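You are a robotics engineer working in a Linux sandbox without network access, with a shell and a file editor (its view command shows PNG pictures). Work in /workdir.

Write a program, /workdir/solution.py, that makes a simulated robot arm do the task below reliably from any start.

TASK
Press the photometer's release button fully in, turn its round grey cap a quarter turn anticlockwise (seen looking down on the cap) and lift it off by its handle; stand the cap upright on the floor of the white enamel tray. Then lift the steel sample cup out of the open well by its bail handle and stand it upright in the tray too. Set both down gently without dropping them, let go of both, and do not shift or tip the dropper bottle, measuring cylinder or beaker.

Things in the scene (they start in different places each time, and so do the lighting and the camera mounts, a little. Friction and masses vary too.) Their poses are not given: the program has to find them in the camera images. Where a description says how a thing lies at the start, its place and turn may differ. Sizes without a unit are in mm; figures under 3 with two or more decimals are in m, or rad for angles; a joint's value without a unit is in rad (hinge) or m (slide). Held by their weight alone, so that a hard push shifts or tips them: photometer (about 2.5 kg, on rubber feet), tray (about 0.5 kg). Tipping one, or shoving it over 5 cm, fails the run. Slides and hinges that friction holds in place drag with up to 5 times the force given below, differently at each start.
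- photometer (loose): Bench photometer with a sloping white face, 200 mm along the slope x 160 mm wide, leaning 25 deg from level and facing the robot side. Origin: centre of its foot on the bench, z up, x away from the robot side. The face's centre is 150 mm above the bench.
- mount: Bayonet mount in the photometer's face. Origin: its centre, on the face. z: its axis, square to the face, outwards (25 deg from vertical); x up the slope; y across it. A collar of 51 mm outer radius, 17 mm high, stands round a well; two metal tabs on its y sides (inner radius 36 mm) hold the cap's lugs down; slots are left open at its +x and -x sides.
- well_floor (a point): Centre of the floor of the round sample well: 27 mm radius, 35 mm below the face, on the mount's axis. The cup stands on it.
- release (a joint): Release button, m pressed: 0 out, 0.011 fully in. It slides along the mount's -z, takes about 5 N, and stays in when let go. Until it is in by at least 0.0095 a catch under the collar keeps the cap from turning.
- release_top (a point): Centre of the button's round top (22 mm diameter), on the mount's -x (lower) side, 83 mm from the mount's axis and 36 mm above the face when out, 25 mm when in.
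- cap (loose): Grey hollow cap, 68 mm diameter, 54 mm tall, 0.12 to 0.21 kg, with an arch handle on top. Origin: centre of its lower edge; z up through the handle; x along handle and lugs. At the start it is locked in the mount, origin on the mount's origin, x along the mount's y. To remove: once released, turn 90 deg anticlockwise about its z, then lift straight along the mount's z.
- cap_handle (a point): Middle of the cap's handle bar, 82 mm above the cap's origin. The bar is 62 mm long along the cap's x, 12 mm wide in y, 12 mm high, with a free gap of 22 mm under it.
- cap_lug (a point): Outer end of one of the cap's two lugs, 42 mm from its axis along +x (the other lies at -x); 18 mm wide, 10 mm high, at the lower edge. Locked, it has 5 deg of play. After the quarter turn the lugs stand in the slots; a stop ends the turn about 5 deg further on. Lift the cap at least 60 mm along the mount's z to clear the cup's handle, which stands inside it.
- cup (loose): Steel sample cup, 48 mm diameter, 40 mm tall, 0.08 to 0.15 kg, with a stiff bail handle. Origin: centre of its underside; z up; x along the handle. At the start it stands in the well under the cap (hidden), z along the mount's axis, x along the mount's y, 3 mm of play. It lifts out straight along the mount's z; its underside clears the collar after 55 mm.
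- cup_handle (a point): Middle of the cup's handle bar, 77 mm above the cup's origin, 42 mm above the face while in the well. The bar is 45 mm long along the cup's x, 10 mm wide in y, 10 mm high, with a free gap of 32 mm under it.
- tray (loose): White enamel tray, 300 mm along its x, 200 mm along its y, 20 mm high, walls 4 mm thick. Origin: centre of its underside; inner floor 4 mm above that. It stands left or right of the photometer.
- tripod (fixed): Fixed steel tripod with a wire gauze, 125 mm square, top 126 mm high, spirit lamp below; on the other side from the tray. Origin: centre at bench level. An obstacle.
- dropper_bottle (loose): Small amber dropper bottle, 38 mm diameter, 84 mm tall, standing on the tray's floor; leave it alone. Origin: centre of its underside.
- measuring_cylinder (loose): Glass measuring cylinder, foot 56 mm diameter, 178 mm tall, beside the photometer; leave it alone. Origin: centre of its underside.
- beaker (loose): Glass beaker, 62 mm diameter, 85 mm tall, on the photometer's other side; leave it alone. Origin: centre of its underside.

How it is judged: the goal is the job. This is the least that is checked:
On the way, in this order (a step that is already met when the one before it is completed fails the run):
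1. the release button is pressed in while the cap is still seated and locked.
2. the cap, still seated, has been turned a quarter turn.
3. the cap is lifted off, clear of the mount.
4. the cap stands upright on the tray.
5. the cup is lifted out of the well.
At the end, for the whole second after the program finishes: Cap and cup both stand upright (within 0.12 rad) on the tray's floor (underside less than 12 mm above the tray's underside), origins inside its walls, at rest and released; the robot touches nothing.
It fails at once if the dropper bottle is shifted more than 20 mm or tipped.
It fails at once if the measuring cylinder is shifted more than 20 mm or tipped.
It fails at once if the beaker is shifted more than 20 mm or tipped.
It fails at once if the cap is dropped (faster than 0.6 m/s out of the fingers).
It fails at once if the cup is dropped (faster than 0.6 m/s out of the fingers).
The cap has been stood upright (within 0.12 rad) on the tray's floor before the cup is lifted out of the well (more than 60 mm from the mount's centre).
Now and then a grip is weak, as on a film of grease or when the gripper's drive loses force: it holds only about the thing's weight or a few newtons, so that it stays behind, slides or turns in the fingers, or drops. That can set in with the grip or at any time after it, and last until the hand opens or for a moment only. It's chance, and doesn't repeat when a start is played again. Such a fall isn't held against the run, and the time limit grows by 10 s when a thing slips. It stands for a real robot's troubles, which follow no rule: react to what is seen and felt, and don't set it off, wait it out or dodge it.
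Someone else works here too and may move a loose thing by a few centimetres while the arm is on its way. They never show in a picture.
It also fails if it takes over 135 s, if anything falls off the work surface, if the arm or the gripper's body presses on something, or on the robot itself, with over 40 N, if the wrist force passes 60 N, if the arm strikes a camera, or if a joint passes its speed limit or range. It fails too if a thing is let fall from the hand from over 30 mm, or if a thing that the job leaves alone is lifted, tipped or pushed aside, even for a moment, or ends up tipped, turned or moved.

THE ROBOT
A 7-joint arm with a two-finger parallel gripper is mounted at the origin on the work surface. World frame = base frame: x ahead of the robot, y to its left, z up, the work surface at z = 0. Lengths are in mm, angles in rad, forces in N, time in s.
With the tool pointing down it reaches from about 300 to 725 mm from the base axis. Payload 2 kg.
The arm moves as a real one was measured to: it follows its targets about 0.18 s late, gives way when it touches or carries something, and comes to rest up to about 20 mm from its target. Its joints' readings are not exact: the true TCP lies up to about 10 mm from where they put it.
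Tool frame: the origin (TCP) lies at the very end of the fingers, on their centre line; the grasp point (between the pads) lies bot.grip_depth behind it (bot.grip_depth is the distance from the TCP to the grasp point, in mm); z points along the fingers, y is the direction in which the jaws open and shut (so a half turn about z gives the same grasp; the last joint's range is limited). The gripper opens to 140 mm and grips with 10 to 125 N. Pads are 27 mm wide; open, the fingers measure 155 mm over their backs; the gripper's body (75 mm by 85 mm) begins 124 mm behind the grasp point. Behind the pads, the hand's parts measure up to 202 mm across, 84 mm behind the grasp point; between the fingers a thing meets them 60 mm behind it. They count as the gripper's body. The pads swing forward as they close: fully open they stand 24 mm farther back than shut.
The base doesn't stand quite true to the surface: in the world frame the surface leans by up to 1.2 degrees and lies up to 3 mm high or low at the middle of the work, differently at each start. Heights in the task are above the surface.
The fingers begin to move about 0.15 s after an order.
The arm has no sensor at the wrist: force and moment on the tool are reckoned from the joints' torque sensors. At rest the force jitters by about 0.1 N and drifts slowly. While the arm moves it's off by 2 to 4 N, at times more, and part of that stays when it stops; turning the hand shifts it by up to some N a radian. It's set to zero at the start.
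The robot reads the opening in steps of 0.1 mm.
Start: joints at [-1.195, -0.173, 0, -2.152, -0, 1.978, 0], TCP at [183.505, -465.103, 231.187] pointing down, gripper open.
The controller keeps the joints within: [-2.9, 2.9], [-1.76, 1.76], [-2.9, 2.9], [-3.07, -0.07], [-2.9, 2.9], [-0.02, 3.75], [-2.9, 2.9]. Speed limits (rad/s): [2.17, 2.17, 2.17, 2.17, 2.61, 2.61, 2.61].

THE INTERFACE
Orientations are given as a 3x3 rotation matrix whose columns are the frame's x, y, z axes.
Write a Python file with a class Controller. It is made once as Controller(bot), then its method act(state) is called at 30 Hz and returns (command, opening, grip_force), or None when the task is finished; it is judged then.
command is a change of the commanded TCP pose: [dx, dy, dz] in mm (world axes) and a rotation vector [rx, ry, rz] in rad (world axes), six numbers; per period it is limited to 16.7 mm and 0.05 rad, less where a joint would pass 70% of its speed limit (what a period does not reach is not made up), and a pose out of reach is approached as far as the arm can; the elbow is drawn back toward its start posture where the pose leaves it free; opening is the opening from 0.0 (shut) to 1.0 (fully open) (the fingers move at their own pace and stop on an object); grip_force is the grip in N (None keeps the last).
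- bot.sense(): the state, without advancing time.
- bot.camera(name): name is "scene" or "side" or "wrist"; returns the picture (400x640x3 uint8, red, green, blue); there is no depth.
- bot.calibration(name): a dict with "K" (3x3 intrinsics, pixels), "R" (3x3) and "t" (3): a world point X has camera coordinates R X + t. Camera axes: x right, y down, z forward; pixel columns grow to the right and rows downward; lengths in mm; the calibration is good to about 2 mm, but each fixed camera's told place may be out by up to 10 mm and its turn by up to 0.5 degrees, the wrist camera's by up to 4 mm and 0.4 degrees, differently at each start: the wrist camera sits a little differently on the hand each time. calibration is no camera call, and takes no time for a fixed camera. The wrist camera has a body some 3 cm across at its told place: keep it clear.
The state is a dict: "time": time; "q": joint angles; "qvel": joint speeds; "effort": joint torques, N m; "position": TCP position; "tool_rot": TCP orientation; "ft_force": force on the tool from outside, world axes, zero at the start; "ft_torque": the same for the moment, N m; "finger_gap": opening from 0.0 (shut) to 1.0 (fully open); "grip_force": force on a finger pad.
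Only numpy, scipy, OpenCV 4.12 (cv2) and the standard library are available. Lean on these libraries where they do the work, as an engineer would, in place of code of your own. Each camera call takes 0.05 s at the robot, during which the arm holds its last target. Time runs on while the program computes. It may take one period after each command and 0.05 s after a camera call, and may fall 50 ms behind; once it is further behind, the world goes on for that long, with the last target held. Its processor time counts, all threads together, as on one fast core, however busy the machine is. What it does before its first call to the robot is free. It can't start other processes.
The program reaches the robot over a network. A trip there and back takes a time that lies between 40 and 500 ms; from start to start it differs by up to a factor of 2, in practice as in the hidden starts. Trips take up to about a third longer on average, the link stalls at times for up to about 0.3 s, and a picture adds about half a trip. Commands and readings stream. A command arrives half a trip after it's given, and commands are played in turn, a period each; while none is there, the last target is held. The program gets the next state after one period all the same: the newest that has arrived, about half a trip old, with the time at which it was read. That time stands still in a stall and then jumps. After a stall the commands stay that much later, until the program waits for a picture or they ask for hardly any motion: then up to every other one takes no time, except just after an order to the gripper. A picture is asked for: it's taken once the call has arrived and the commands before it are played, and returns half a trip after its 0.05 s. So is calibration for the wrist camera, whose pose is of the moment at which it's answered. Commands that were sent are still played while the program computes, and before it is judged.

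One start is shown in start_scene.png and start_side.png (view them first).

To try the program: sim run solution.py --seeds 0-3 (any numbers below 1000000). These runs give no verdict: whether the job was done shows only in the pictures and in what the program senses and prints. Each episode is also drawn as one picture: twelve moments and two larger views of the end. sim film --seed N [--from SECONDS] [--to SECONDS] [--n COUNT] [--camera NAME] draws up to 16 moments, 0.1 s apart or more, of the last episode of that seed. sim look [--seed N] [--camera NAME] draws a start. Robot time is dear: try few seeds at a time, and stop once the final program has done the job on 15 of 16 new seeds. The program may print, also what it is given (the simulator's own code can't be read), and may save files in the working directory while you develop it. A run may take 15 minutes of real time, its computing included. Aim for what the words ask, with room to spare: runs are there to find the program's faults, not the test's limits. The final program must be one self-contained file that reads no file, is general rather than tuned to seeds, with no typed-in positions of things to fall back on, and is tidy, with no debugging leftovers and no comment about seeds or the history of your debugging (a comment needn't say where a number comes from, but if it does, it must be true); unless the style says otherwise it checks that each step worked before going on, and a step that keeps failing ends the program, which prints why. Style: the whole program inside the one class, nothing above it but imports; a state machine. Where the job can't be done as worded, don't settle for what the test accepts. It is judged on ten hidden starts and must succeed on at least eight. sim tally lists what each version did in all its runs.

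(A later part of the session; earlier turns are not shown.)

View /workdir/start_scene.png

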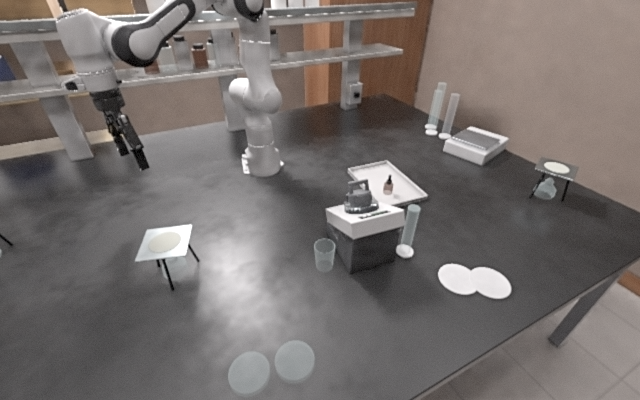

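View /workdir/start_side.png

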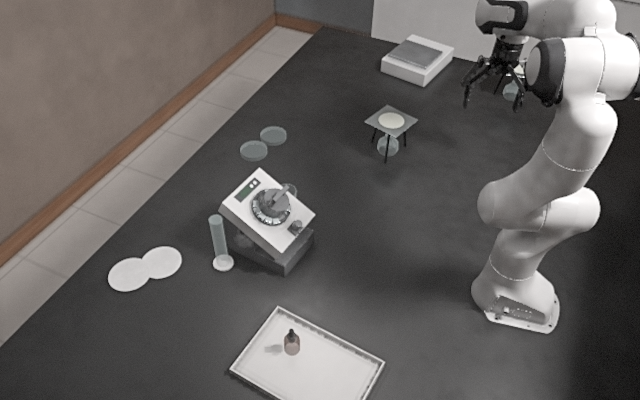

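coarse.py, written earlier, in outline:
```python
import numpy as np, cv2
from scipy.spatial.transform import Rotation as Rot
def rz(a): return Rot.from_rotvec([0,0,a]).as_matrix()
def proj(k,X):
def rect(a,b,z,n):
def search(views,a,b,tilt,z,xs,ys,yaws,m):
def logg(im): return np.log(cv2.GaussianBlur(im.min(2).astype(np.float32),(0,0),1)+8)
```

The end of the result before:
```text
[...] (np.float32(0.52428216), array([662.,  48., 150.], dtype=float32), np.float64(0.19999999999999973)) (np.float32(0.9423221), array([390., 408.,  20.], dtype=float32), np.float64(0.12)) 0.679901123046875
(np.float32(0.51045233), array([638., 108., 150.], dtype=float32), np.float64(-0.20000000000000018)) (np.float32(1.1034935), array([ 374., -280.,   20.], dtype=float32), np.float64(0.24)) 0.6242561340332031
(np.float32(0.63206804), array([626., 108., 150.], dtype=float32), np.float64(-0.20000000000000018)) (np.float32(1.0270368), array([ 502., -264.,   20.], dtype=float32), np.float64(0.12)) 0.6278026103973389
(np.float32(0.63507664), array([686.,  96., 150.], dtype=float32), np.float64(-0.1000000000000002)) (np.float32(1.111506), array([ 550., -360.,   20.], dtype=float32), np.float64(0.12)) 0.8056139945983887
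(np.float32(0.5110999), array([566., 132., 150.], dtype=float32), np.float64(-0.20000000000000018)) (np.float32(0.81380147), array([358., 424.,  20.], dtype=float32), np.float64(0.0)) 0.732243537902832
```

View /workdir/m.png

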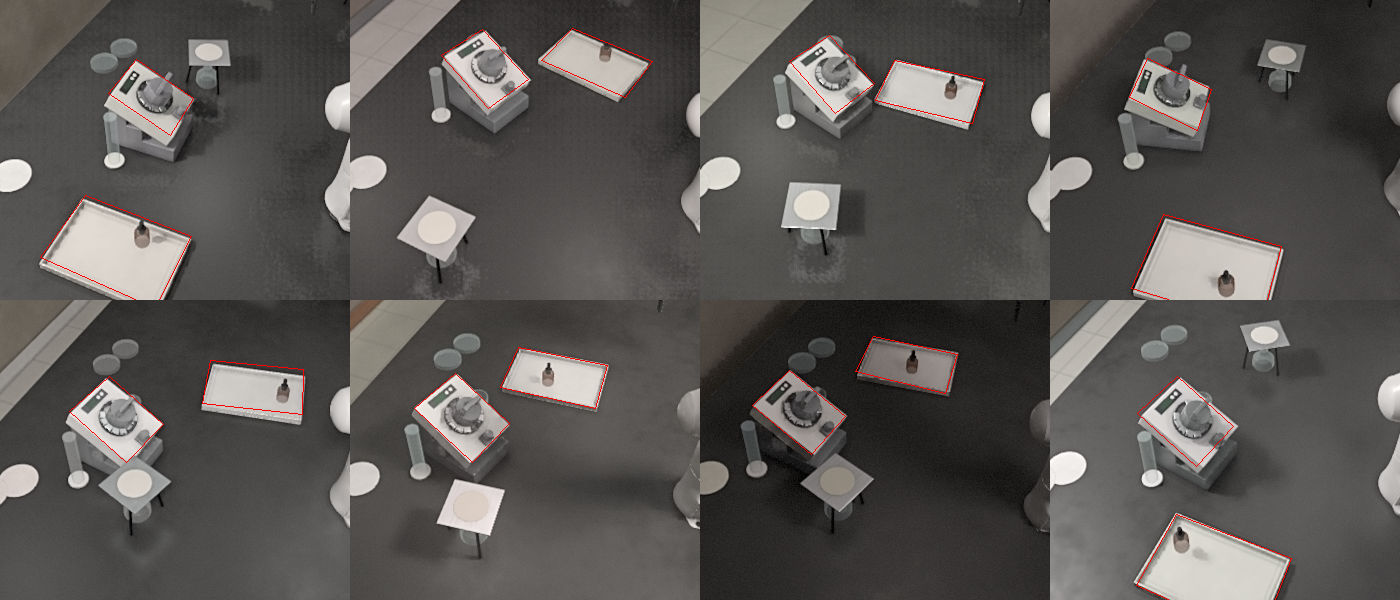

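```bash
cd /workdir; { sed '/^if __name__/,$d' coarse.py; cat <<'E'
import pickle, os
class Controller:
    def __init__(s,bot):
        s.bot=bot; s.g=None; s.log=[]; s.pics=[]; s.op=1.
    def act(s,st):
        s.st=st
        if s.g is None:
            s.p=np.array([183.505, -465.103, 231.187]); s.R=np.array(st['tool_rot']); s.g=s.run()
        try: c=next(s.g)
        except StopIteration:
            n=len([f for f in os.listdir('data') if f.startswith('p1_')])
            pickle.dump((s.log,s.pics,s.found),open(f'data/p1_{n}.pkl','wb')); print('saved',n); return None
        s.p=s.p+c[:3]; s.R=Rot.from_rotvec(c[3:]).as_matrix()@s.R
        s.log.append((st,s.p,s.R,s.op))
        return c,s.op,40
    def move(s,p,R,v=250):
        d=np.r_[p-s.p,Rot.from_matrix(R@s.R.T).as_rotvec()]
        n=int(30*max(np.linalg.norm(d[:3])/v,np.linalg.norm(d[3:])/.75,.3))
        u=(1-np.cos(np.linspace(0,np.pi,n+1)))/2
        for k in np.diff(u): yield d*k
    def wait(s,t):
        for _ in range(int(30*t)): yield np.zeros(6)
    def pic(s,tag):
        yield from s.wait(.8)
        im=s.bot.camera('wrist'); st=s.bot.sense(); k=s.bot.calibration('wrist')
        s.pics.append((tag,im,k,st))
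        print(tag,st['time'],(st['position']-s.p).round(1),np.degrees(Rot.from_matrix(st['tool_rot']@s.R.T).as_rotvec()).round(2),st['ft_force'].round(1),st['q'].round(2))
    def run(s):
        d={c:(s.bot.camera(c),s.bot.calibration(c)) for c in ('scene','side')}
        ph,tr=s.found=find(d)
        M=rz(ph[2])@SL; o=ph[1].astype(float); F=np.diag([1.,-1,-1])
        A=M@F; B=M@rz(-np.pi/2)@F
        yield from s.move(s.p+[100,60,150],s.R)
        yield from s.move(o+M@[0,0,170],B)
        yield from s.pic('B170')
        s.op=.3
        yield from s.move(o+M@[0,0,120],B,100)
        yield from s.pic('B120')
        for ax in (0,1,2):
            for sg in (1,-1):
                for _ in range(45): yield np.r_[M[:,ax]*sg*15/45,0,0,0]
                yield from s.wait(.5)
        s.op=0
        yield from s.move(o+M@[-83,0,90],B,100)
        yield from s.pic('Bbtn')
        s.op=1
        yield from s.move(o+M@[0,0,150],B,100)
        yield from s.move(o+M@[0,0,150],A)
        yield from s.pic('A150')
        T=rz(np.arctan2(tr[1][1],tr[1][0]))@F
        yield from s.move(tr[1]+[0,0,290],T)
        yield from s.pic('T290')
        yield from s.move(tr[1]+[0,0,170],T)
        yield from s.pic('T170')
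E
} > probe1.py; sim run probe1.py --seeds 1-3
```

```text
seed 1: ran (37.51 s, 0.52 s of it while the program computed)
  peaks (forces smoothed over 0.04 s; joint_speed as a share of its limit): {'wrist_N': 3.17, 'joint_speed': 0.44}
  printed:
    B170 6.3583 [-5.7  1.  -3.5] [-0.23  0.93  1.06] [-3.4 -0.3  0.9] [-0.37 -0.34  0.36 -2.28  0.3   2.35  1.18]
    B120 8.9583 [-4.3  0.9 -5.3] [-0.15  1.06  1.06] [-2.2  0.2  1.1] [-0.22 -0.22  0.25 -2.3   0.21  2.49  1.24]
    Bbtn 24.025 [ 0.8 -2.3 -7.2] [-0.77  1.58 -0.6 ] [-1.   0.6  0.5] [ 0.05 -0.3  -0.03 -2.56  0.11  2.66  1.31]
    A150 29.3917 [-0.7  1.8 -5.9] [ 0.54 -0.44 -0.78] [0.9 5.6 1.3] [ 0.2  -0.29 -0.16 -2.32  0.04  2.48 -0.17]
    T290 33.075 [-0.3  4.5 -5.8] [ 1.38 -0.25  0.77] [-1.7  8.3  0.5] [ 0.61 -0.01  0.19 -1.78  0.02  1.79 -0.02]
    T170 35.5417 [-2.4  1.9 -6.4] [-0.08  1.25  0.93] [-0.6  8.6 -0.2] [ 0.68  0.07  0.13 -1.99  0.01  2.04 -0.02]
    saved 1
seed 2: ran (37.08 s, 0.55 s of it while the program computed)
  peaks (forces smoothed over 0.04 s; joint_speed as a share of its limit): {'wrist_N': 3.15, 'joint_speed': 0.45}
  printed:
    B170 6.2667 [-9.8 -0.6 -6.9] [-0.5   1.39  0.71] [-1.8 -1.3  1.3] [-0.54 -0.23  0.52 -2.17 -0.01  2.37  1.85]
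    B120 8.925 [-5.9  0.4 -7.5] [-0.16  1.5   0.83] [-0.6 -1.9  0.2] [-0.38 -0.1   0.36 -2.17 -0.14  2.47  1.94]
    Bbtn 23.925 [ 0.9 -2.2 -7.8] [-0.37  1.87  0.57] [-1.3 -1.1  1.4] [-0.03 -0.17  0.05 -2.42 -0.26  2.62  2.07]
    A150 29.1167 [-1.4 -0.5 -5.7] [ 0.05 -0.59 -0.74] [0.5 0.9 0.6] [ 0.05 -0.16 -0.04 -2.19 -0.22  2.44  0.46]
    T290 32.475 [ 1.1 -3.3 -5.5] [-1.16 -0.86 -0.75] [ 0.   1.8 -0.8] [-0.24 -0.19 -0.21 -1.98 -0.05  1.82  0.05]
    T170 34.9917 [-2.4 -2.7 -5.9] [-0.46  1.24 -0.7 ] [-0.2  0.5 -1.4] [-0.32 -0.1  -0.14 -2.19 -0.03  2.07  0.04]
    saved 2
seed 3: ran (35.37 s, 0.52 s of it while the program computed)
  peaks (forces smoothed over 0.04 s; joint_speed as a share of its limit): {'wrist_N': 2.92, 'joint_speed': 0.5}
  printed:
    B170 5.5333 [-4.2  1.5 -1.6] [-0.29  1.03  0.96] [-0.  -0.2 -1.4] [-0.46 -0.64  0.38 -2.5   0.36  2.29  1.26]
    B120 8.0167 [-4.9  0.8 -2.3] [-0.28  1.12  0.91] [ 0.4 -1.6 -1.5] [-0.31 -0.51  0.27 -2.55  0.24  2.46  1.35]
    Bbtn 22.6417 [-1.4 -0.7 -6.1] [-0.28  1.77 -0.21] [ 0.8 -0.9 -0.8] [-0.04 -0.61  0.01 -2.82  0.02  2.61  1.53]
    A150 27.7 [ 3.   0.6 -5.7] [ 0.13 -0.84 -0.57] [-1.9 -1.1 -2.8] [ 0.17 -0.57 -0.19 -2.56 -0.16  2.45  0.1 ]
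    T290 31.1167 [ 4.3  0.7 -6.2] [ 0.12 -1.29 -0.81] [-2.8 -1.2 -2.3] [ 0.54  0.16  0.13 -1.57 -0.03  1.75  0.03]
    T170 33.4333 [ 2.3 -1.  -6.5] [-1.01  0.17 -0.64] [-2.  -0.6 -1.1] [ 0.58  0.22  0.09 -1.79 -0.03  1.99  0.03]
    saved 0
seed 1 drawn, picture: /workdir/pics/film_11_1.png
seed 2 drawn, picture: /workdir/pics/film_11_2.png
seed 3 drawn, picture: /workdir/pics/film_11_3.png
3 run
```

```bash
cd /workdir; python3 -c "
import cv2,numpy as np,pickle
D=[pickle.load(open(f'data/p1_{i}.pkl','rb')) for i in range(3)]
cv2.imwrite('m.png',np.vstack([np.hstack([d[1][j][1][...,::-1] for d in D]) for j in (0,1,2,3,4)]))
"; python3 -c "import matplotlib; print(matplotlib.__version__)"
```

View /workdir/m.png

```text
Traceback (most recent call last):
  File "<string>", line 1, in <module>
    import matplotlib; print(matplotlib.__version__)
    ^^^^^^^^^^^^^^^^^
ModuleNotFoundError: No module named 'matplotlib'
```

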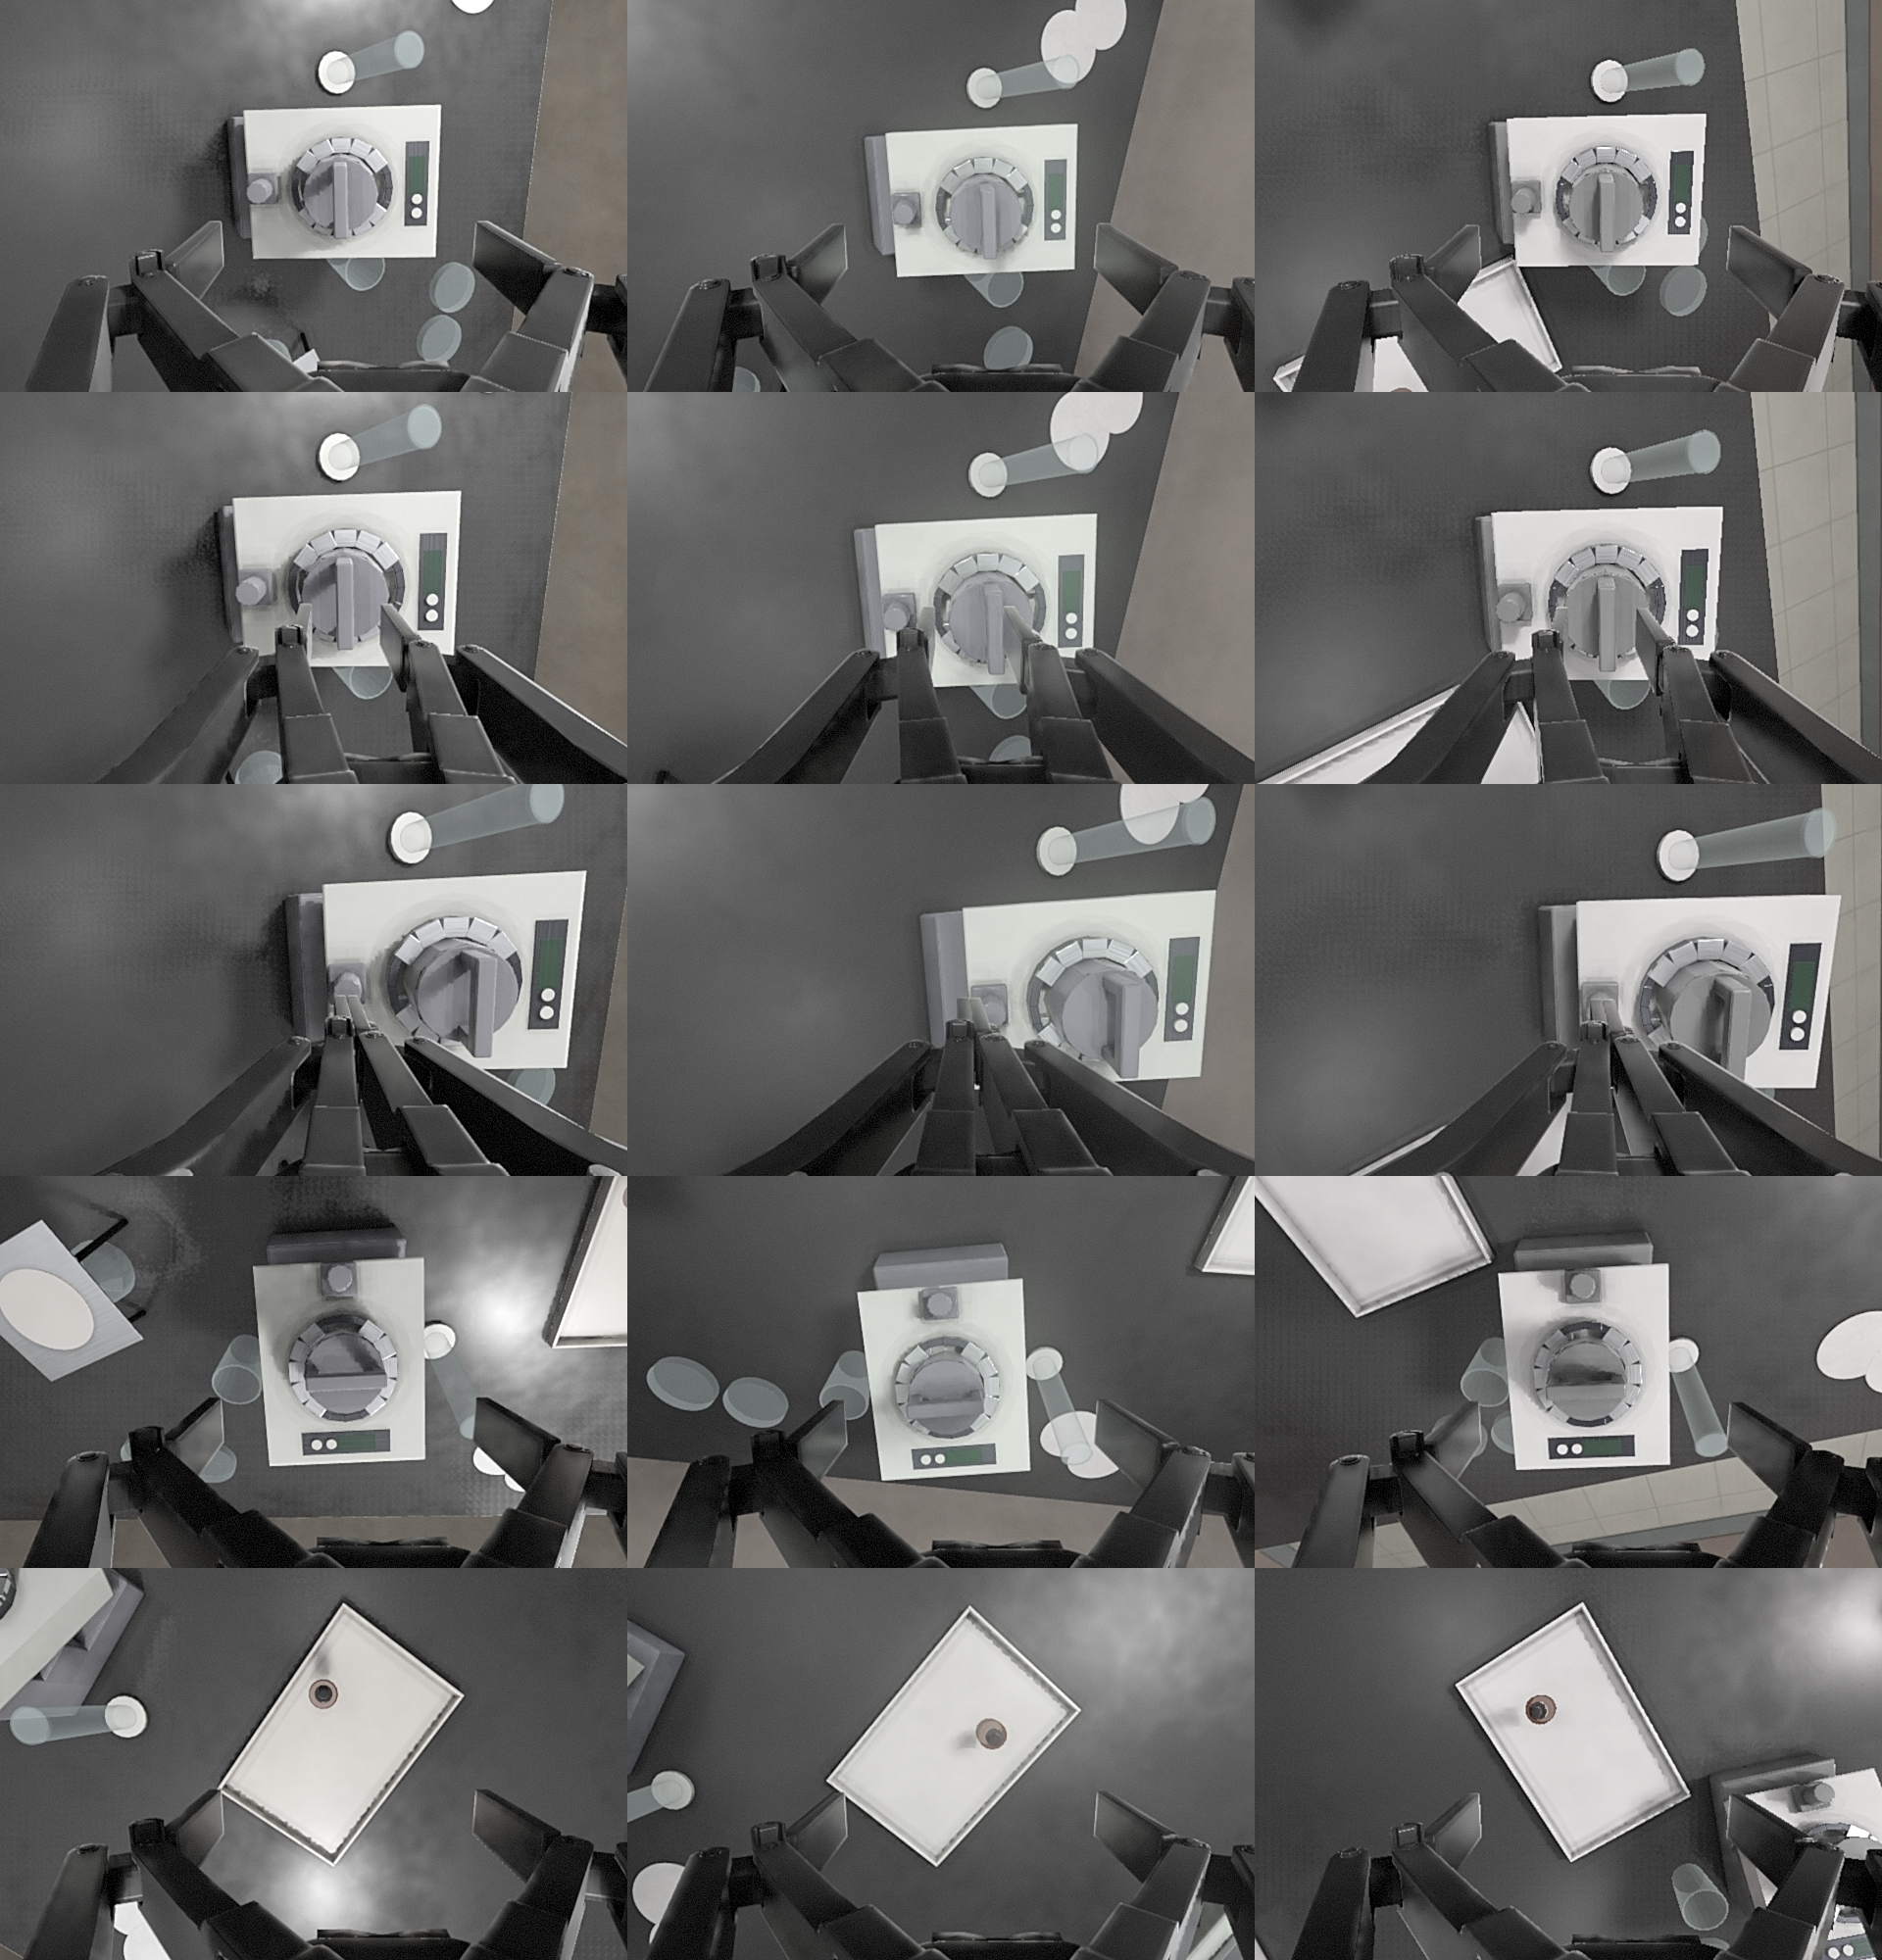

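```bash
cd /workdir; cat > fit.py <<'E'
from coarse import *
from scipy.optimize import least_squares
import pickle
np.set_printoptions(precision=2,suppress=True,linewidth=170)
def edges(im,k,P,N,reach):
    g=cv2.GaussianBlur(im.min(2).astype(np.float32),(0,0),.8)
    uv=proj(k,P); n=proj(k,P+N)-uv; n/=np.linalg.norm(n,axis=1)[:,None]
    s=np.arange(-reach,reach+.01,.25)
    pr=cv2.remap(g,(uv[:,None]+s[:,None]*n[:,None]).astype(np.float32),None,cv2.INTER_CUBIC)
    d=pr[:,:-8]-pr[:,8:]; j=d.argmax(1); ok=d.max(1)>15
    return uv+n*s[4:-4][j][:,None],n,ok
def fit(im,k,o,M):
    P,N=rect(100,80,0,30)
    for reach in (22,10,4):
        e,n,ok=edges(im,k,P@M.T+o,N@M.T,reach)
        def res(x):
            R=Rot.from_rotvec(x[3:]).as_matrix()@M
            return (((proj(k,P@R.T+o+x[:3])-e)*n).sum(1))[ok]
        r=least_squares(res,np.zeros(6),loss='cauchy',f_scale=reach/8,x_scale=[1,1,1,.01,.01,.01])
        o=o+r.x[:3];M=Rot.from_rotvec(r.x[3:]).as_matrix()@M
    return o,M,(abs(r.fun)<1).sum(),np.median(abs(r.fun))
if __name__=='__main__':
  out=[]
  for i in range(3):
    log,pics,(ph,tr)=pickle.load(open(f'data/p1_{i}.pkl','rb'))
    o,M=ph[1].astype(float),rz(ph[2])@SL;row=[]
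    for tag,im,k,st in pics[:4]:
        o,M,n,r=fit(im,k,o,M);print(tag,o,Rot.from_matrix(M).as_euler('ZYX',degrees=True),n,r)
        I=cv2.resize(im[...,::-1],None,fx=3,fy=3,interpolation=cv2.INTER_CUBIC)
        a=np.linspace(0,2*np.pi,40)
        for C in (np.c_[51*np.cos(a),51*np.sin(a),0*a+17],np.c_[11*np.cos(a)-83,11*np.sin(a),0*a+36],np.array([[6,31,88],[6,-31,88],[-6,-31,88],[-6,31,88]])):
            cv2.polylines(I,[(proj(k,C@M.T+o)*3+1).round().astype(np.int32)],True,(0,0,255))
        g=st['finger_gap']*70
        C=np.array([[-13.5,g,0],[13.5,g,0],[13.5,-g,0],[-13.5,-g,0]])@st['tool_rot'].T+st['position']
        cv2.polylines(I,[(proj(k,C)*3+1).round().astype(np.int32)],True,(0,255,0))
        c=(proj(k,o)*3).astype(int)
        if tag!='B170': row.append(I[c[1]-250:c[1]+250,c[0]-420:c[0]+220])
    out.append(np.hstack(row))
  cv2.imwrite('m.png',np.vstack(out))
  t0=pics[1][3]['time'];L=[l for l in log if t0<l[0]['time']<t0+12.5]
  for st,p,R,op in L[::6]: print(round(st['time'],2),M.T@(p-L[0][1]),M.T@(st['position']-L[0][0]['position']),M.T@np.degrees(Rot.from_matrix(st['tool_rot']@R.T).as_rotvec()),M.T@st['ft_force'],M.T@st['ft_torque'])
E
python3 fit.py
```

View /workdir/m.png

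```text
B170 [573.89  -5.42 156.23] [  2.78 -26.54  -1.19] 116 0.056585475877978006
B120 [574.18  -4.55 156.82] [  2.85 -28.17  -0.8 ] 100 0.05348460570222467
Bbtn [574.93  -2.83 158.08] [  2.87 -25.93  -0.46] 86 0.11454974325323052
A150 [573.98  -5.83 157.61] [  2.77 -26.81  -0.51] 110 0.1609581468109647
B170 [676.77  38.03 154.74] [ 15.42 -23.93  -1.77] 115 0.1569969352508293
B120 [677.6   39.26 156.33] [ 15.57 -23.08  -1.23] 89 0.019993854353759395
Bbtn [675.37  41.37 157.83] [ 15.52 -22.73  -0.83] 87 0.1028957591872387
A150 [679.64  36.96 157.07] [ 15.58 -24.42  -0.85] 117 0.009448427260412916
B170 [693.52 -55.77 157.75] [-14.6  -25.83  -0.83] 117 0.23444897275468696
B120 [693.75 -55.09 158.34] [-14.52 -26.81  -0.09] 89 0.14658136980813619
Bbtn [694.7  -53.02 152.51] [-14.64 -30.97   0.24] 87 0.09697552661197355
A150 [693.85 -51.72 158.83] [-14.58 -25.63   0.8 ] 116 0.1710841108836554
9.43 [0. 0. 0.] [0. 0. 0.] [-0.12  1.42  0.96] [-0.05 -2.02  0.27] [0.21 0.8  0.11]
9.56 [ 2.   -0.08 -0.02] [ 0.02 -0.05  0.01] [-0.12  1.42  0.96] [-0.02 -2.03  0.25] [0.22 0.81 0.08]
9.76 [ 4.   -0.17 -0.04] [ 0.03 -0.05  0.02] [-0.12  1.42  0.96] [-0.06 -2.03  0.34] [0.21 0.81 0.09]
9.86 [ 5.99 -0.25 -0.06] [-0.03 -0.05 -0.02] [-0.12  1.43  0.96] [-0.06 -2.01  0.27] [0.19 0.82 0.1 ]
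10.19 [ 7.99 -0.33 -0.08] [ 0.28 -0.66  0.17] [-0.17  1.38  0.97] [-0.16 -1.99 -0.09] [0.2  0.79 0.09]
10.38 [ 9.99 -0.41 -0.1 ] [ 0.88 -1.38  0.58] [-0.22  1.31  0.97] [-0.41 -1.95 -0.24] [0.19 0.77 0.1 ]
10.61 [11.99 -0.5  -0.12] [ 3.01 -1.74  1.92] [-0.22  1.09  0.98] [-0.91 -2.31 -0.38] [0.2  0.73 0.14]
10.82 [13.99 -0.58 -0.14] [ 5.39 -1.7   2.56] [-0.18  0.93  0.99] [-0.59 -2.07 -0.42] [0.19 0.75 0.11]
11.03 [14.32 -0.59 -0.14] [ 7.82 -1.61  2.22] [-0.13  0.84  0.99] [-0.5  -2.87 -0.21] [0.22 0.76 0.18]
11.18 [14.32 -0.59 -0.14] [ 9.76 -1.45  1.94] [-0.07  0.77  0.99] [-0.49 -2.22 -0.04] [0.2  0.78 0.11]
11.38 [13.65 -0.57 -0.14] [12.18 -1.24  1.77] [-0.01  0.66  1.  ] [-0.69 -2.56  0.74] [0.22 0.85 0.14]
11.57 [11.66 -0.48 -0.12] [14.42 -1.04  1.55] [0.04 0.57 1.  ] [-1.17 -2.59  0.6 ] [0.23 0.81 0.16]
11.72 [ 9.66 -0.4  -0.1 ] [15.21 -0.9   1.29] [0.07 0.55 1.  ] [-0.82 -2.58  0.51] [0.21 0.81 0.16]
12.01 [ 7.66 -0.32 -0.08] [15.3  -0.67  1.18] [0.09 0.55 1.  ] [-0.46 -2.52  0.66] [0.21 0.85 0.13]
12.22 [ 5.66 -0.24 -0.06] [15.28 -0.29  1.29] [0.11 0.54 1.  ] [-0.37 -2.54  0.46] [0.22 0.83 0.16]
12.42 [ 3.66 -0.15 -0.04] [15.26  0.29  1.42] [0.13 0.52 0.99] [-0.08 -2.72  0.32] [0.23 0.85 0.16]
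12.61 [ 1.67 -0.07 -0.02] [15.22  0.86  1.51] [0.15 0.51 0.98] [-0.17 -2.94  0.1 ] [0.2  0.84 0.18]
12.8 [-0.33  0.01  0.  ] [15.19  1.37  1.63] [0.16 0.49 0.98] [-0.11 -3.01  0.34] [0.24 0.83 0.19]
12.98 [-0.67  0.03  0.01] [14.44  1.71  1.25] [0.16 0.54 0.97] [ 0.1  -3.02  0.55] [0.23 0.87 0.17]
13.2 [-0.67  0.03  0.01] [12.32  1.93  0.08] [0.12 0.72 0.97] [ 0.04 -2.86  0.85] [0.22 0.88 0.17]
13.4 [-0.64  0.69 -0.02] [10.31  2.13 -1.01] [0.08 0.88 0.97] [ 0.43 -2.98  1.21] [0.24 0.9  0.17]
13.51 [-0.56  2.69 -0.08] [ 9.22  2.26 -1.61] [0.06 0.97 0.97] [-0.02 -2.79  1.36] [0.24 0.92 0.17]
13.72 [-0.47  4.69 -0.15] [ 8.27  2.31 -2.13] [0.04 1.05 0.97] [ 0.37 -2.31  0.86] [0.2  0.89 0.11]
14.02 [-0.39  6.68 -0.22] [ 8.34  2.2  -2.1 ] [0.03 1.03 0.97] [ 0.36 -2.39  0.7 ] [0.2  0.87 0.13]
14.19 [-0.31  8.68 -0.28] [ 8.27  2.93 -1.99] [0.02 1.01 0.96] [ 0.61 -2.36  0.57] [0.18 0.86 0.13]
14.42 [-0.23 10.68 -0.35] [ 7.91  5.39 -1.74] [0.03 0.97 0.97] [ 0.39 -2.02  0.34] [0.2  0.86 0.1 ]
14.62 [-0.15 12.68 -0.42] [ 7.57  7.15 -1.63] [0.04 0.94 0.98] [ 0.25 -1.8   0.48] [0.19 0.85 0.08]
14.78 [-0.06 14.67 -0.49] [ 7.46  8.3  -1.47] [0.04 0.91 0.97] [-0.03 -1.75  0.01] [0.17 0.81 0.09]
14.99 [-0.05 15.01 -0.5 ] [ 7.16 10.38 -1.23] [0.04 0.87 0.98] [-0.21 -1.85  0.29] [0.17 0.83 0.1 ]
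15.17 [-0.05 15.01 -0.5 ] [ 6.86 12.1  -1.08] [0.05 0.84 0.98] [-1.02 -1.88  0.7 ] [0.18 0.81 0.1 ]
15.38 [-0.08 14.34 -0.48] [ 6.59 13.98 -0.86] [0.06 0.8  0.98] [-0.46 -1.48  0.62] [0.18 0.83 0.08]
15.6 [-0.16 12.34 -0.41] [ 6.22 16.1  -0.63] [0.07 0.76 0.99] [-0.48 -1.21  1.46] [0.17 0.91 0.03]
15.79 [-0.24 10.35 -0.34] [ 6.1  16.7  -0.59] [0.08 0.75 0.99] [-0.6  -1.51  1.32] [0.18 0.88 0.07]
16.02 [-0.32  8.35 -0.27] [ 6.23 16.38 -0.57] [0.07 0.74 0.99] [-0.47 -1.27  1.7 ] [0.18 0.9  0.06]
16.19 [-0.41  6.35 -0.21] [ 6.32 15.9  -0.6 ] [0.06 0.74 0.94] [-0.24 -0.65  1.68] [ 0.15  0.94 -0.  ]
16.29 [-0.49  4.35 -0.14] [ 6.48 15.08 -0.68] [0.04 0.75 0.87] [-0.12 -0.93  1.17] [0.17 0.9  0.02]
16.6 [-0.57  2.36 -0.07] [ 7.16 11.87 -0.93] [-0.06  0.75  0.6 ] [-0.55 -0.05  1.12] [ 0.12  0.89 -0.06]
16.77 [-0.65  0.36 -0.  ] [ 7.46 10.29 -1.07] [-0.11  0.75  0.46] [-0.51 -0.72  0.69] [0.14 0.84 0.01]
16.96 [-0.67  0.03  0.01] [ 7.81  8.46 -1.23] [-0.16  0.76  0.3 ] [-0.53 -0.95  0.74] [0.16 0.84 0.04]
17.19 [-0.67  0.03  0.01] [ 8.27  6.18 -1.38] [-0.23  0.76  0.1 ] [-1.12 -0.8   0.11] [0.14 0.77 0.01]
17.41 [-0.66  0.05  0.67] [ 8.67  4.04 -1.57] [-0.3   0.76 -0.08] [-1.39 -0.74  0.14] [0.14 0.76 0.01]
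17.58 [-0.64  0.12  2.67] [ 8.81  2.34 -1.79] [-0.36  0.77 -0.22] [-1.05 -1.06 -0.3 ] [0.15 0.75 0.03]
17.82 [-0.61  0.18  4.67] [ 8.78  1.66 -1.94] [-0.38  0.79 -0.27] [-0.9  -0.78 -0.22] [0.16 0.75 0.02]
18.01 [-0.59  0.25  6.67] [ 8.7   1.9  -1.94] [-0.37  0.79 -0.25] [-0.82 -1.01 -0.19] [0.17 0.76 0.04]
18.22 [-0.57  0.32  8.67] [ 8.66  2.25 -1.91] [-0.35  0.79 -0.23] [-0.55 -0.97  0.12] [0.17 0.82 0.01]
18.41 [-0.54  0.38 10.67] [ 8.95  2.57 -1.32] [-0.33  0.74 -0.21] [-0.79 -0.83  0.19] [0.15 0.78 0.03]
18.61 [-0.52  0.45 12.67] [10.05  2.9   0.54] [-0.28  0.55 -0.2 ] [-1.31 -0.93 -0.17] [0.14 0.75 0.04]
18.82 [-0.5   0.51 14.66] [11.31  3.31  2.65] [-0.23  0.34 -0.2 ] [-1.03 -0.81 -0.12] [0.14 0.78 0.02]
18.97 [-0.5   0.53 15.  ] [12.12  3.56  4.  ] [-0.19  0.21 -0.19] [-1.36 -0.45 -0.14] [ 0.15  0.76 -0.01]
19.12 [-0.5   0.53 15.  ] [12.83  3.77  5.23] [-0.16  0.09 -0.19] [-1.83 -0.79 -0.07] [0.14 0.76 0.03]
19.32 [-0.5   0.5  14.33] [13.54  4.06  6.45] [-0.13 -0.03 -0.17] [-1.34 -0.47 -0.16] [0.12 0.78 0.02]
19.55 [-0.53  0.44 12.33] [14.57  4.39  8.24] [-0.09 -0.21 -0.17] [-1.6  -0.78 -0.56] [0.14 0.72 0.02]
19.8 [-0.55  0.37 10.33] [15.06  4.49  9.34] [-0.07 -0.29 -0.17] [-1.57 -0.87 -0.2 ] [0.15 0.75 0.05]
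20.02 [-0.57  0.3   8.33] [15.08  4.48  9.37] [-0.07 -0.3  -0.17] [-1.62 -0.82 -0.36] [0.15 0.76 0.03]
20.22 [-0.59  0.24  6.34] [14.56  4.19  9.  ] [-0.09 -0.24 -0.18] [-1.75 -0.8  -0.23] [0.14 0.73 0.03]
20.4 [-0.62  0.17  4.34] [13.42  3.68  8.25] [-0.12 -0.13 -0.2 ] [-1.34 -0.92 -0.22] [0.13 0.77 0.04]
20.54 [-0.64  0.11  2.34] [12.52  3.3   7.63] [-0.15 -0.05 -0.21] [-0.91 -1.24 -0.25] [0.16 0.79 0.05]
20.7 [-0.66  0.04  0.34] [11.49  2.9   6.95] [-0.18  0.05 -0.22] [-0.63 -1.02 -0.07] [0.14 0.81 0.05]
20.97 [-0.67  0.03  0.01] [9.91 2.18 5.87] [-0.23  0.21 -0.24] [-0.62 -1.06  0.29] [0.15 0.82 0.02]
21.22 [-0.67  0.03  0.01] [8.48 1.58 4.92] [-0.27  0.35 -0.26] [-0.71 -0.57  0.56] [0.13 0.84 0.01]
21.36 [-1.88  0.06 -0.42] [7.71 1.28 4.21] [-0.3   0.43 -0.26] [-0.64 -0.56  0.48] [ 0.15  0.84 -0.  ]
```

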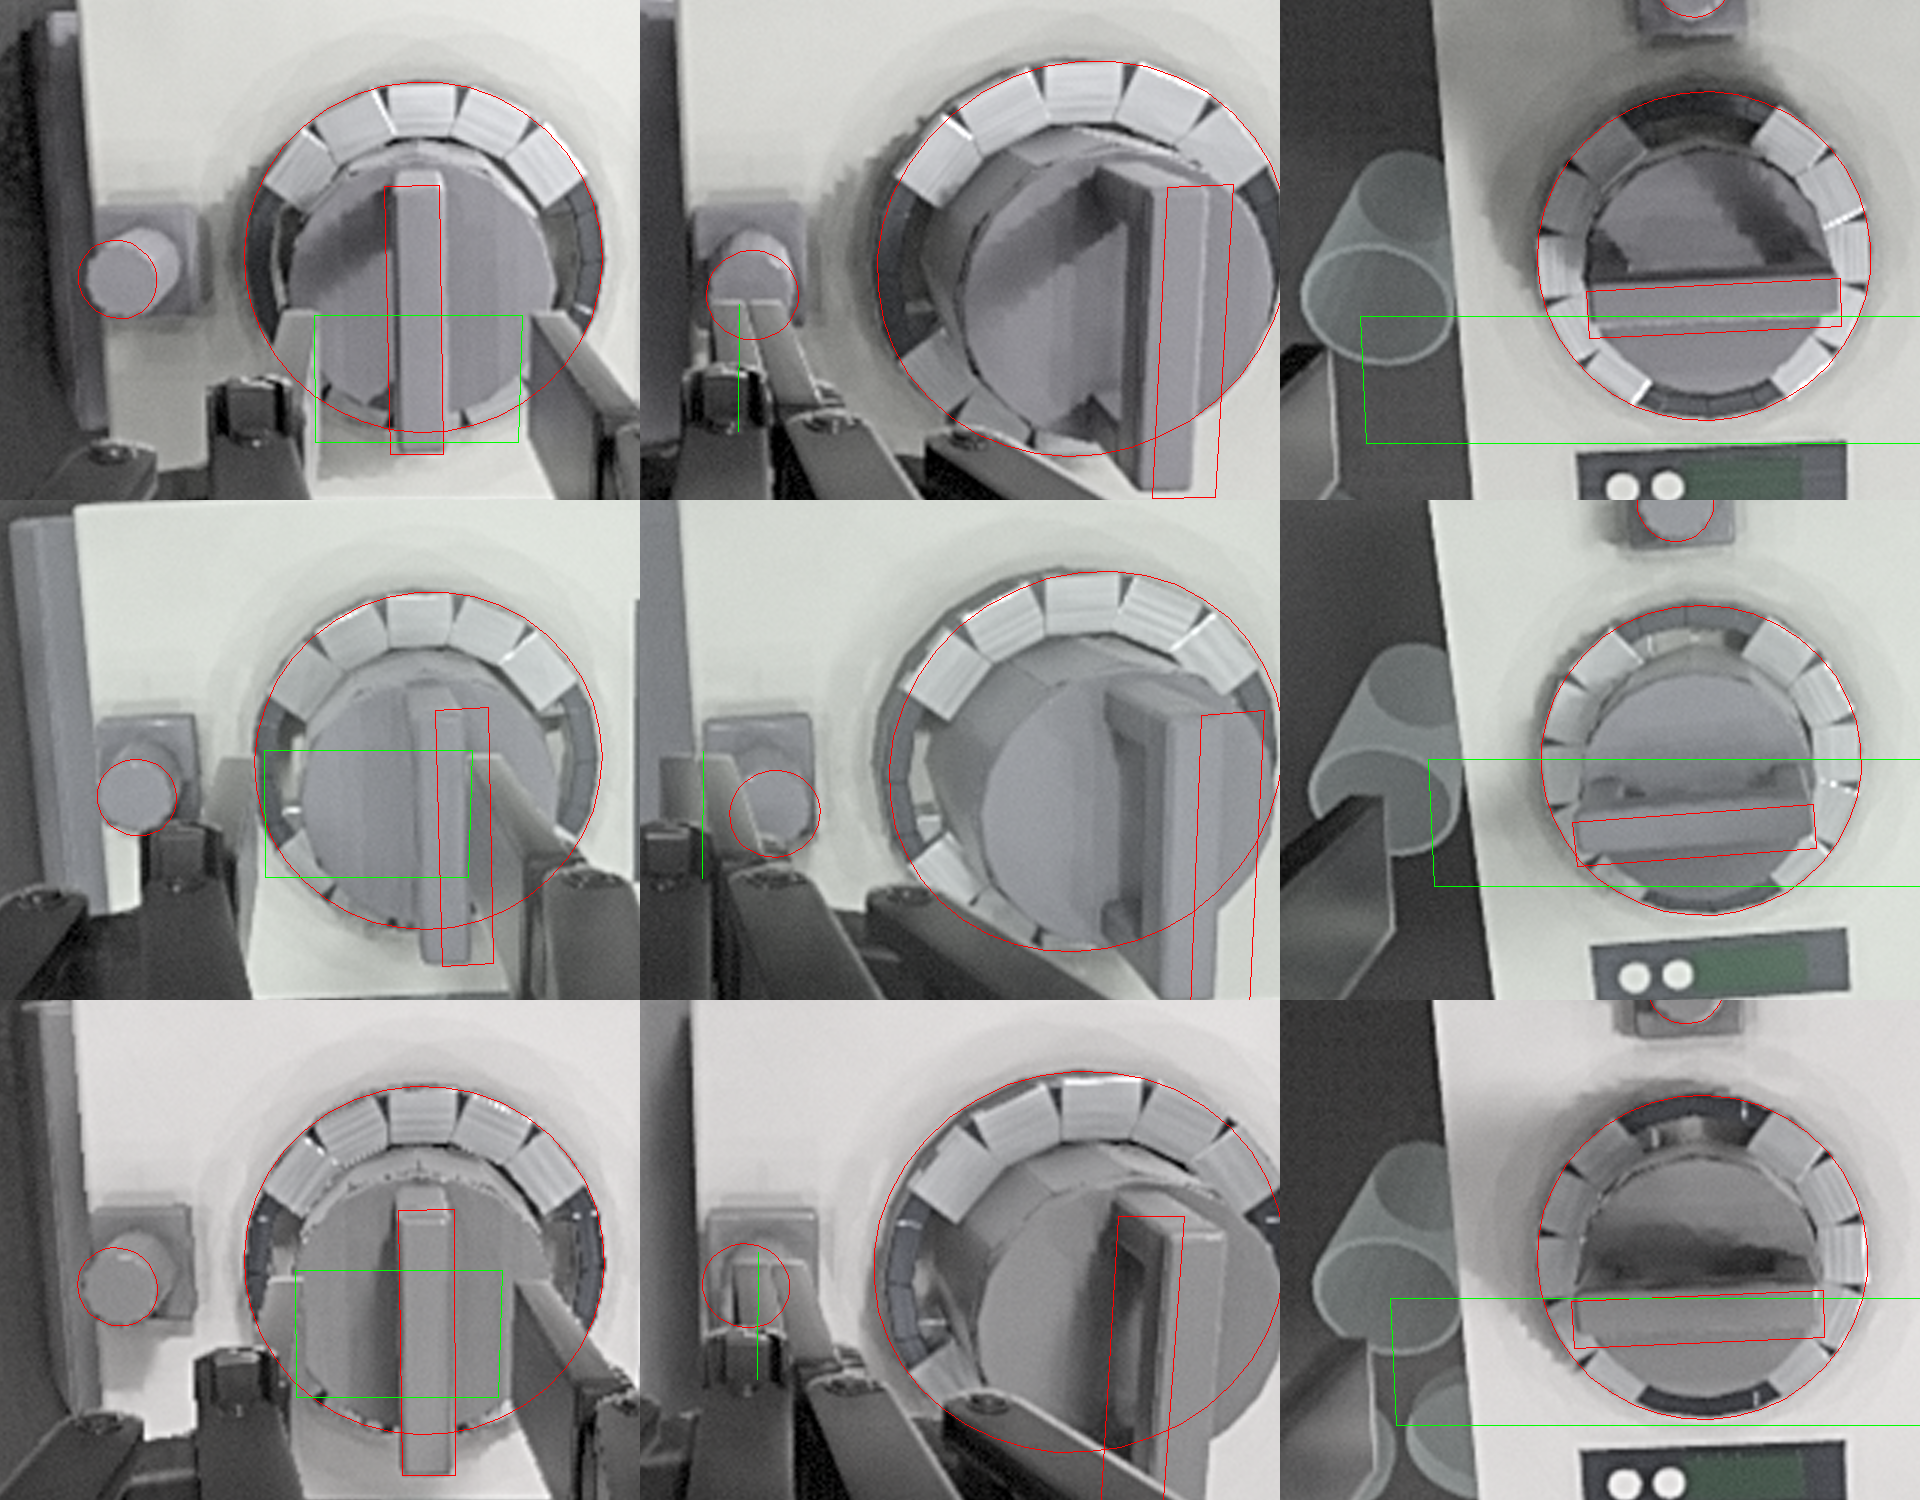

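```bash
cd /workdir; cat > dyn.py <<'E'
from fit import *
DH=[(0,333,0),(0,0,-1),(0,316,1),(82.5,0,1),(-82.5,384,-1),(0,0,1),(88,0,1)]
def fk(q):
    R=np.eye(3);p=np.zeros(3);Z=[];O=[]
    for (a,d,al),t in zip(DH,q):
        p=p+R[:,0]*a;R=R@Rot.from_euler('XZ',[al*np.pi/2,t]).as_matrix();p=p+R[:,2]*d
        Z.append(R[:,2]);O.append(p)
    return np.array(Z),np.array(O),R
def jac(q,p):
    Z,O,_=fk(q);return np.vstack([np.cross(Z,(p-O)/1000).T,Z.T])
if __name__=='__main__':
 for i in range(3):
    log,pics,_=pickle.load(open(f'data/p1_{i}.pkl','rb'))
    for l in (log[0],log[500]):
        Z,O,R=fk(l[0]['q']);print(R.T@(l[0]['position']-O[-1]),Rot.from_matrix(R.T@l[0]['tool_rot']).as_rotvec())
    J=np.array([jac(l[0]['q'],l[0]['position']) for l in log]);qd=np.array([l[0]['qvel'] for l in log])
    t=np.array([l[0]['time'] for l in log])
    # rest errors
    for tag,im,k,st in pics:
        j=np.searchsorted(t,st['time'])-1
        e=np.r_[(log[j][1]-st['position'])/1000,Rot.from_matrix(log[j][2]@st['tool_rot'].T).as_rotvec()]
        sg=[np.sign(qd[:j,a][abs(qd[:j,a])>.01][-1]) for a in range(7)]
        Jj=jac(st['q'],st['position'])
        print(tag,np.linalg.pinv(Jj)@e*1000,np.array(sg),'null',np.linalg.svd(Jj)[2][-1])
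    print(qd[300:306]*1000)
E
python3 dyn.py
```

```text
[ -0.    -0.   350.87] [ 0. -0. -0.]
[ -0.     0.   350.87] [-0. -0. -0.]
B170 [-2.16 -1.27  2.51 -7.62  8.74 23.95 10.13] [ 1. -1. -1. -1. -1.  1.  1.] null [ 0.6   0.13 -0.5  -0.03 -0.48  0.13  0.36]
B120 [-2.02  0.2   3.11 -4.64  6.39 24.61 12.05] [ 1.  1. -1. -1. -1.  1.  1.] null [ 0.59  0.08 -0.56 -0.02 -0.47  0.07  0.34]
Bbtn [  6.19 -27.89  -8.61 -20.12   6.39  22.78  -9.52] [ 1. -1. -1. -1. -1.  1.  1.] null [ 0.47  0.   -0.53 -0.   -0.58  0.01  0.41]
A150 [  5.97  -4.02  -3.86  21.42   4.82 -39.88 -15.38] [ 1.  1. -1.  1. -1. -1. -1.] null [ 0.58 -0.06 -0.54  0.01 -0.49 -0.05  0.36]
T290 [ -2.93  10.68   0.87  30.74  11.53 -38.8  -19.2 ] [ 1.  1.  1.  1.  1. -1. -1.] null [-0.66  0.01  0.73  0.   -0.12 -0.    0.08]
T170 [ -5.27 -21.89   2.27 -16.24  14.4    7.9  -20.  ] [ 1. -1. -1. -1.  1.  1. -1.] null [-0.66  0.01  0.72  0.   -0.17 -0.    0.11]
[[ 24.6    1.24  -1.89   1.93 -19.18  -0.45  33.77]
 [ 26.1   -3.03  -2.01  -0.98 -19.56  -0.18  34.97]
 [ 25.93   0.22  -2.42  -0.44 -17.08   0.52  34.84]
 [ 25.59   0.54  -2.23  -0.25 -19.05   1.63  35.89]
 [ 25.42  -0.99  -2.21  -0.19 -18.32   0.23  33.34]
 [ 25.41   0.13   0.57   0.32 -17.35   1.09  34.39]]
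[ -0.    -0.   350.87] [ 0. -0. -0.]
[ -0.    -0.   350.87] [ 0. -0.  0.]
B170 [-3.74  2.66  4.8   0.66  0.45 20.67 17.51] [ 1.  1. -1. -1. -1.  1.  1.] null [ 0.68  0.08 -0.61 -0.02 -0.33  0.06  0.23]
B120 [-2.61 -4.92  3.8  -1.89 -2.05 17.77 19.94] [ 1.  1. -1. -1. -1.  1.  1.] null [ 0.69  0.04 -0.66 -0.01 -0.24  0.03  0.17]
Bbtn [ 14.73 -28.76 -15.45 -23.19  28.23  20.78 -32.91] [ 1. -1. -1. -1. -1.  1. -1.] null [ 0.62 -0.01 -0.63 -0.01 -0.38  0.02  0.27]
A150 [  0.63   2.86  -2.03  24.31  -4.93 -30.99 -13.03] [ 1.  1. -1.  1. -1. -1. -1.] null [ 0.67 -0.03 -0.64 -0.   -0.31  0.01  0.22]
T290 [  1.55  13.27   1.9   31.74 -16.96 -38.85  20.95] [ 1.  1.  1.  1. -1. -1.  1.] null [ 0.71  0.   -0.71 -0.   -0.01  0.    0.01]
T170 [  1.99 -20.5   -0.26 -12.3  -13.34   8.33  24.25] [ 1.  1. -1. -1. -1.  1.  1.] null [-0.7   0.01  0.71 -0.   -0.06  0.    0.04]
[[ 27.04   0.65  -7.13  -4.12 -17.82   4.12  32.97]
 [ 28.75   0.15  -5.33  -1.41 -15.6    1.72  30.86]
 [ 28.14  -1.84  -5.45  -3.31 -13.5    4.14  33.77]
 [ 28.39  -0.32  -5.92  -4.02 -15.42   4.02  31.25]
 [ 27.31  -0.7   -6.87  -2.84 -16.18   2.98  30.81]
 [ 27.1    1.09  -5.82  -3.4  -16.09   5.16  30.28]]
[  0.    -0.   350.87] [ 0.  0. -0.]
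[ -0.     0.   350.87] [-0. -0.  0.]
B170 [-4.04 11.09  3.52 14.5  -2.58 17.84 18.21] [ 1.  1. -1.  1. -1.  1.  1.] null [ 0.69  0.09 -0.64  0.   -0.27 -0.    0.19]
B120 [-1.78 -4.99  0.96  1.03 -4.52 18.45 20.37] [ 1.  1. -1.  1. -1.  1.  1.] null [ 0.71  0.03 -0.69  0.   -0.12 -0.01  0.08]
Bbtn [ -1.93 -31.25   2.97 -28.78  -6.07  28.35  22.09] [ 1. -1.  1. -1. -1.  1.  1.] null [ 0.68  0.01 -0.68  0.01 -0.21 -0.03  0.15]
A150 [  3.46   4.56  -3.78  25.36  14.67 -29.02 -27.49] [ 1.  1. -1.  1.  1. -1. -1.] null [ 0.7  -0.   -0.68  0.01 -0.17 -0.02  0.12]
T290 [  1.74  16.23  -4.74  32.7   15.45 -38.5  -21.13] [-1.  1. -1.  1.  1. -1. -1.] null [ 0.73 -0.03 -0.66  0.   -0.13 -0.01  0.1 ]
T170 [  0.45 -18.42  -2.86  -8.35  15.59   6.3  -22.05] [-1.  1.  1. -1.  1.  1. -1.] null [ 0.71 -0.01 -0.7   0.   -0.08 -0.    0.06]
[[ 26.21   0.47 -10.76   0.24  -7.91  -0.25  21.11]
 [ 22.28  -0.3   -9.74  -1.04  -8.72  -0.32  19.84]
 [ 24.47   0.48 -11.42   0.2  -11.29   0.29  18.88]
 [ 24.55  -0.82 -12.63  -1.4  -10.5    1.99  19.51]
 [ 26.17   0.09 -13.19   0.3  -10.12  -2.05  19.57]
 [ 26.17   0.09 -13.19   0.3  -10.12  -2.05  19.57]]
```

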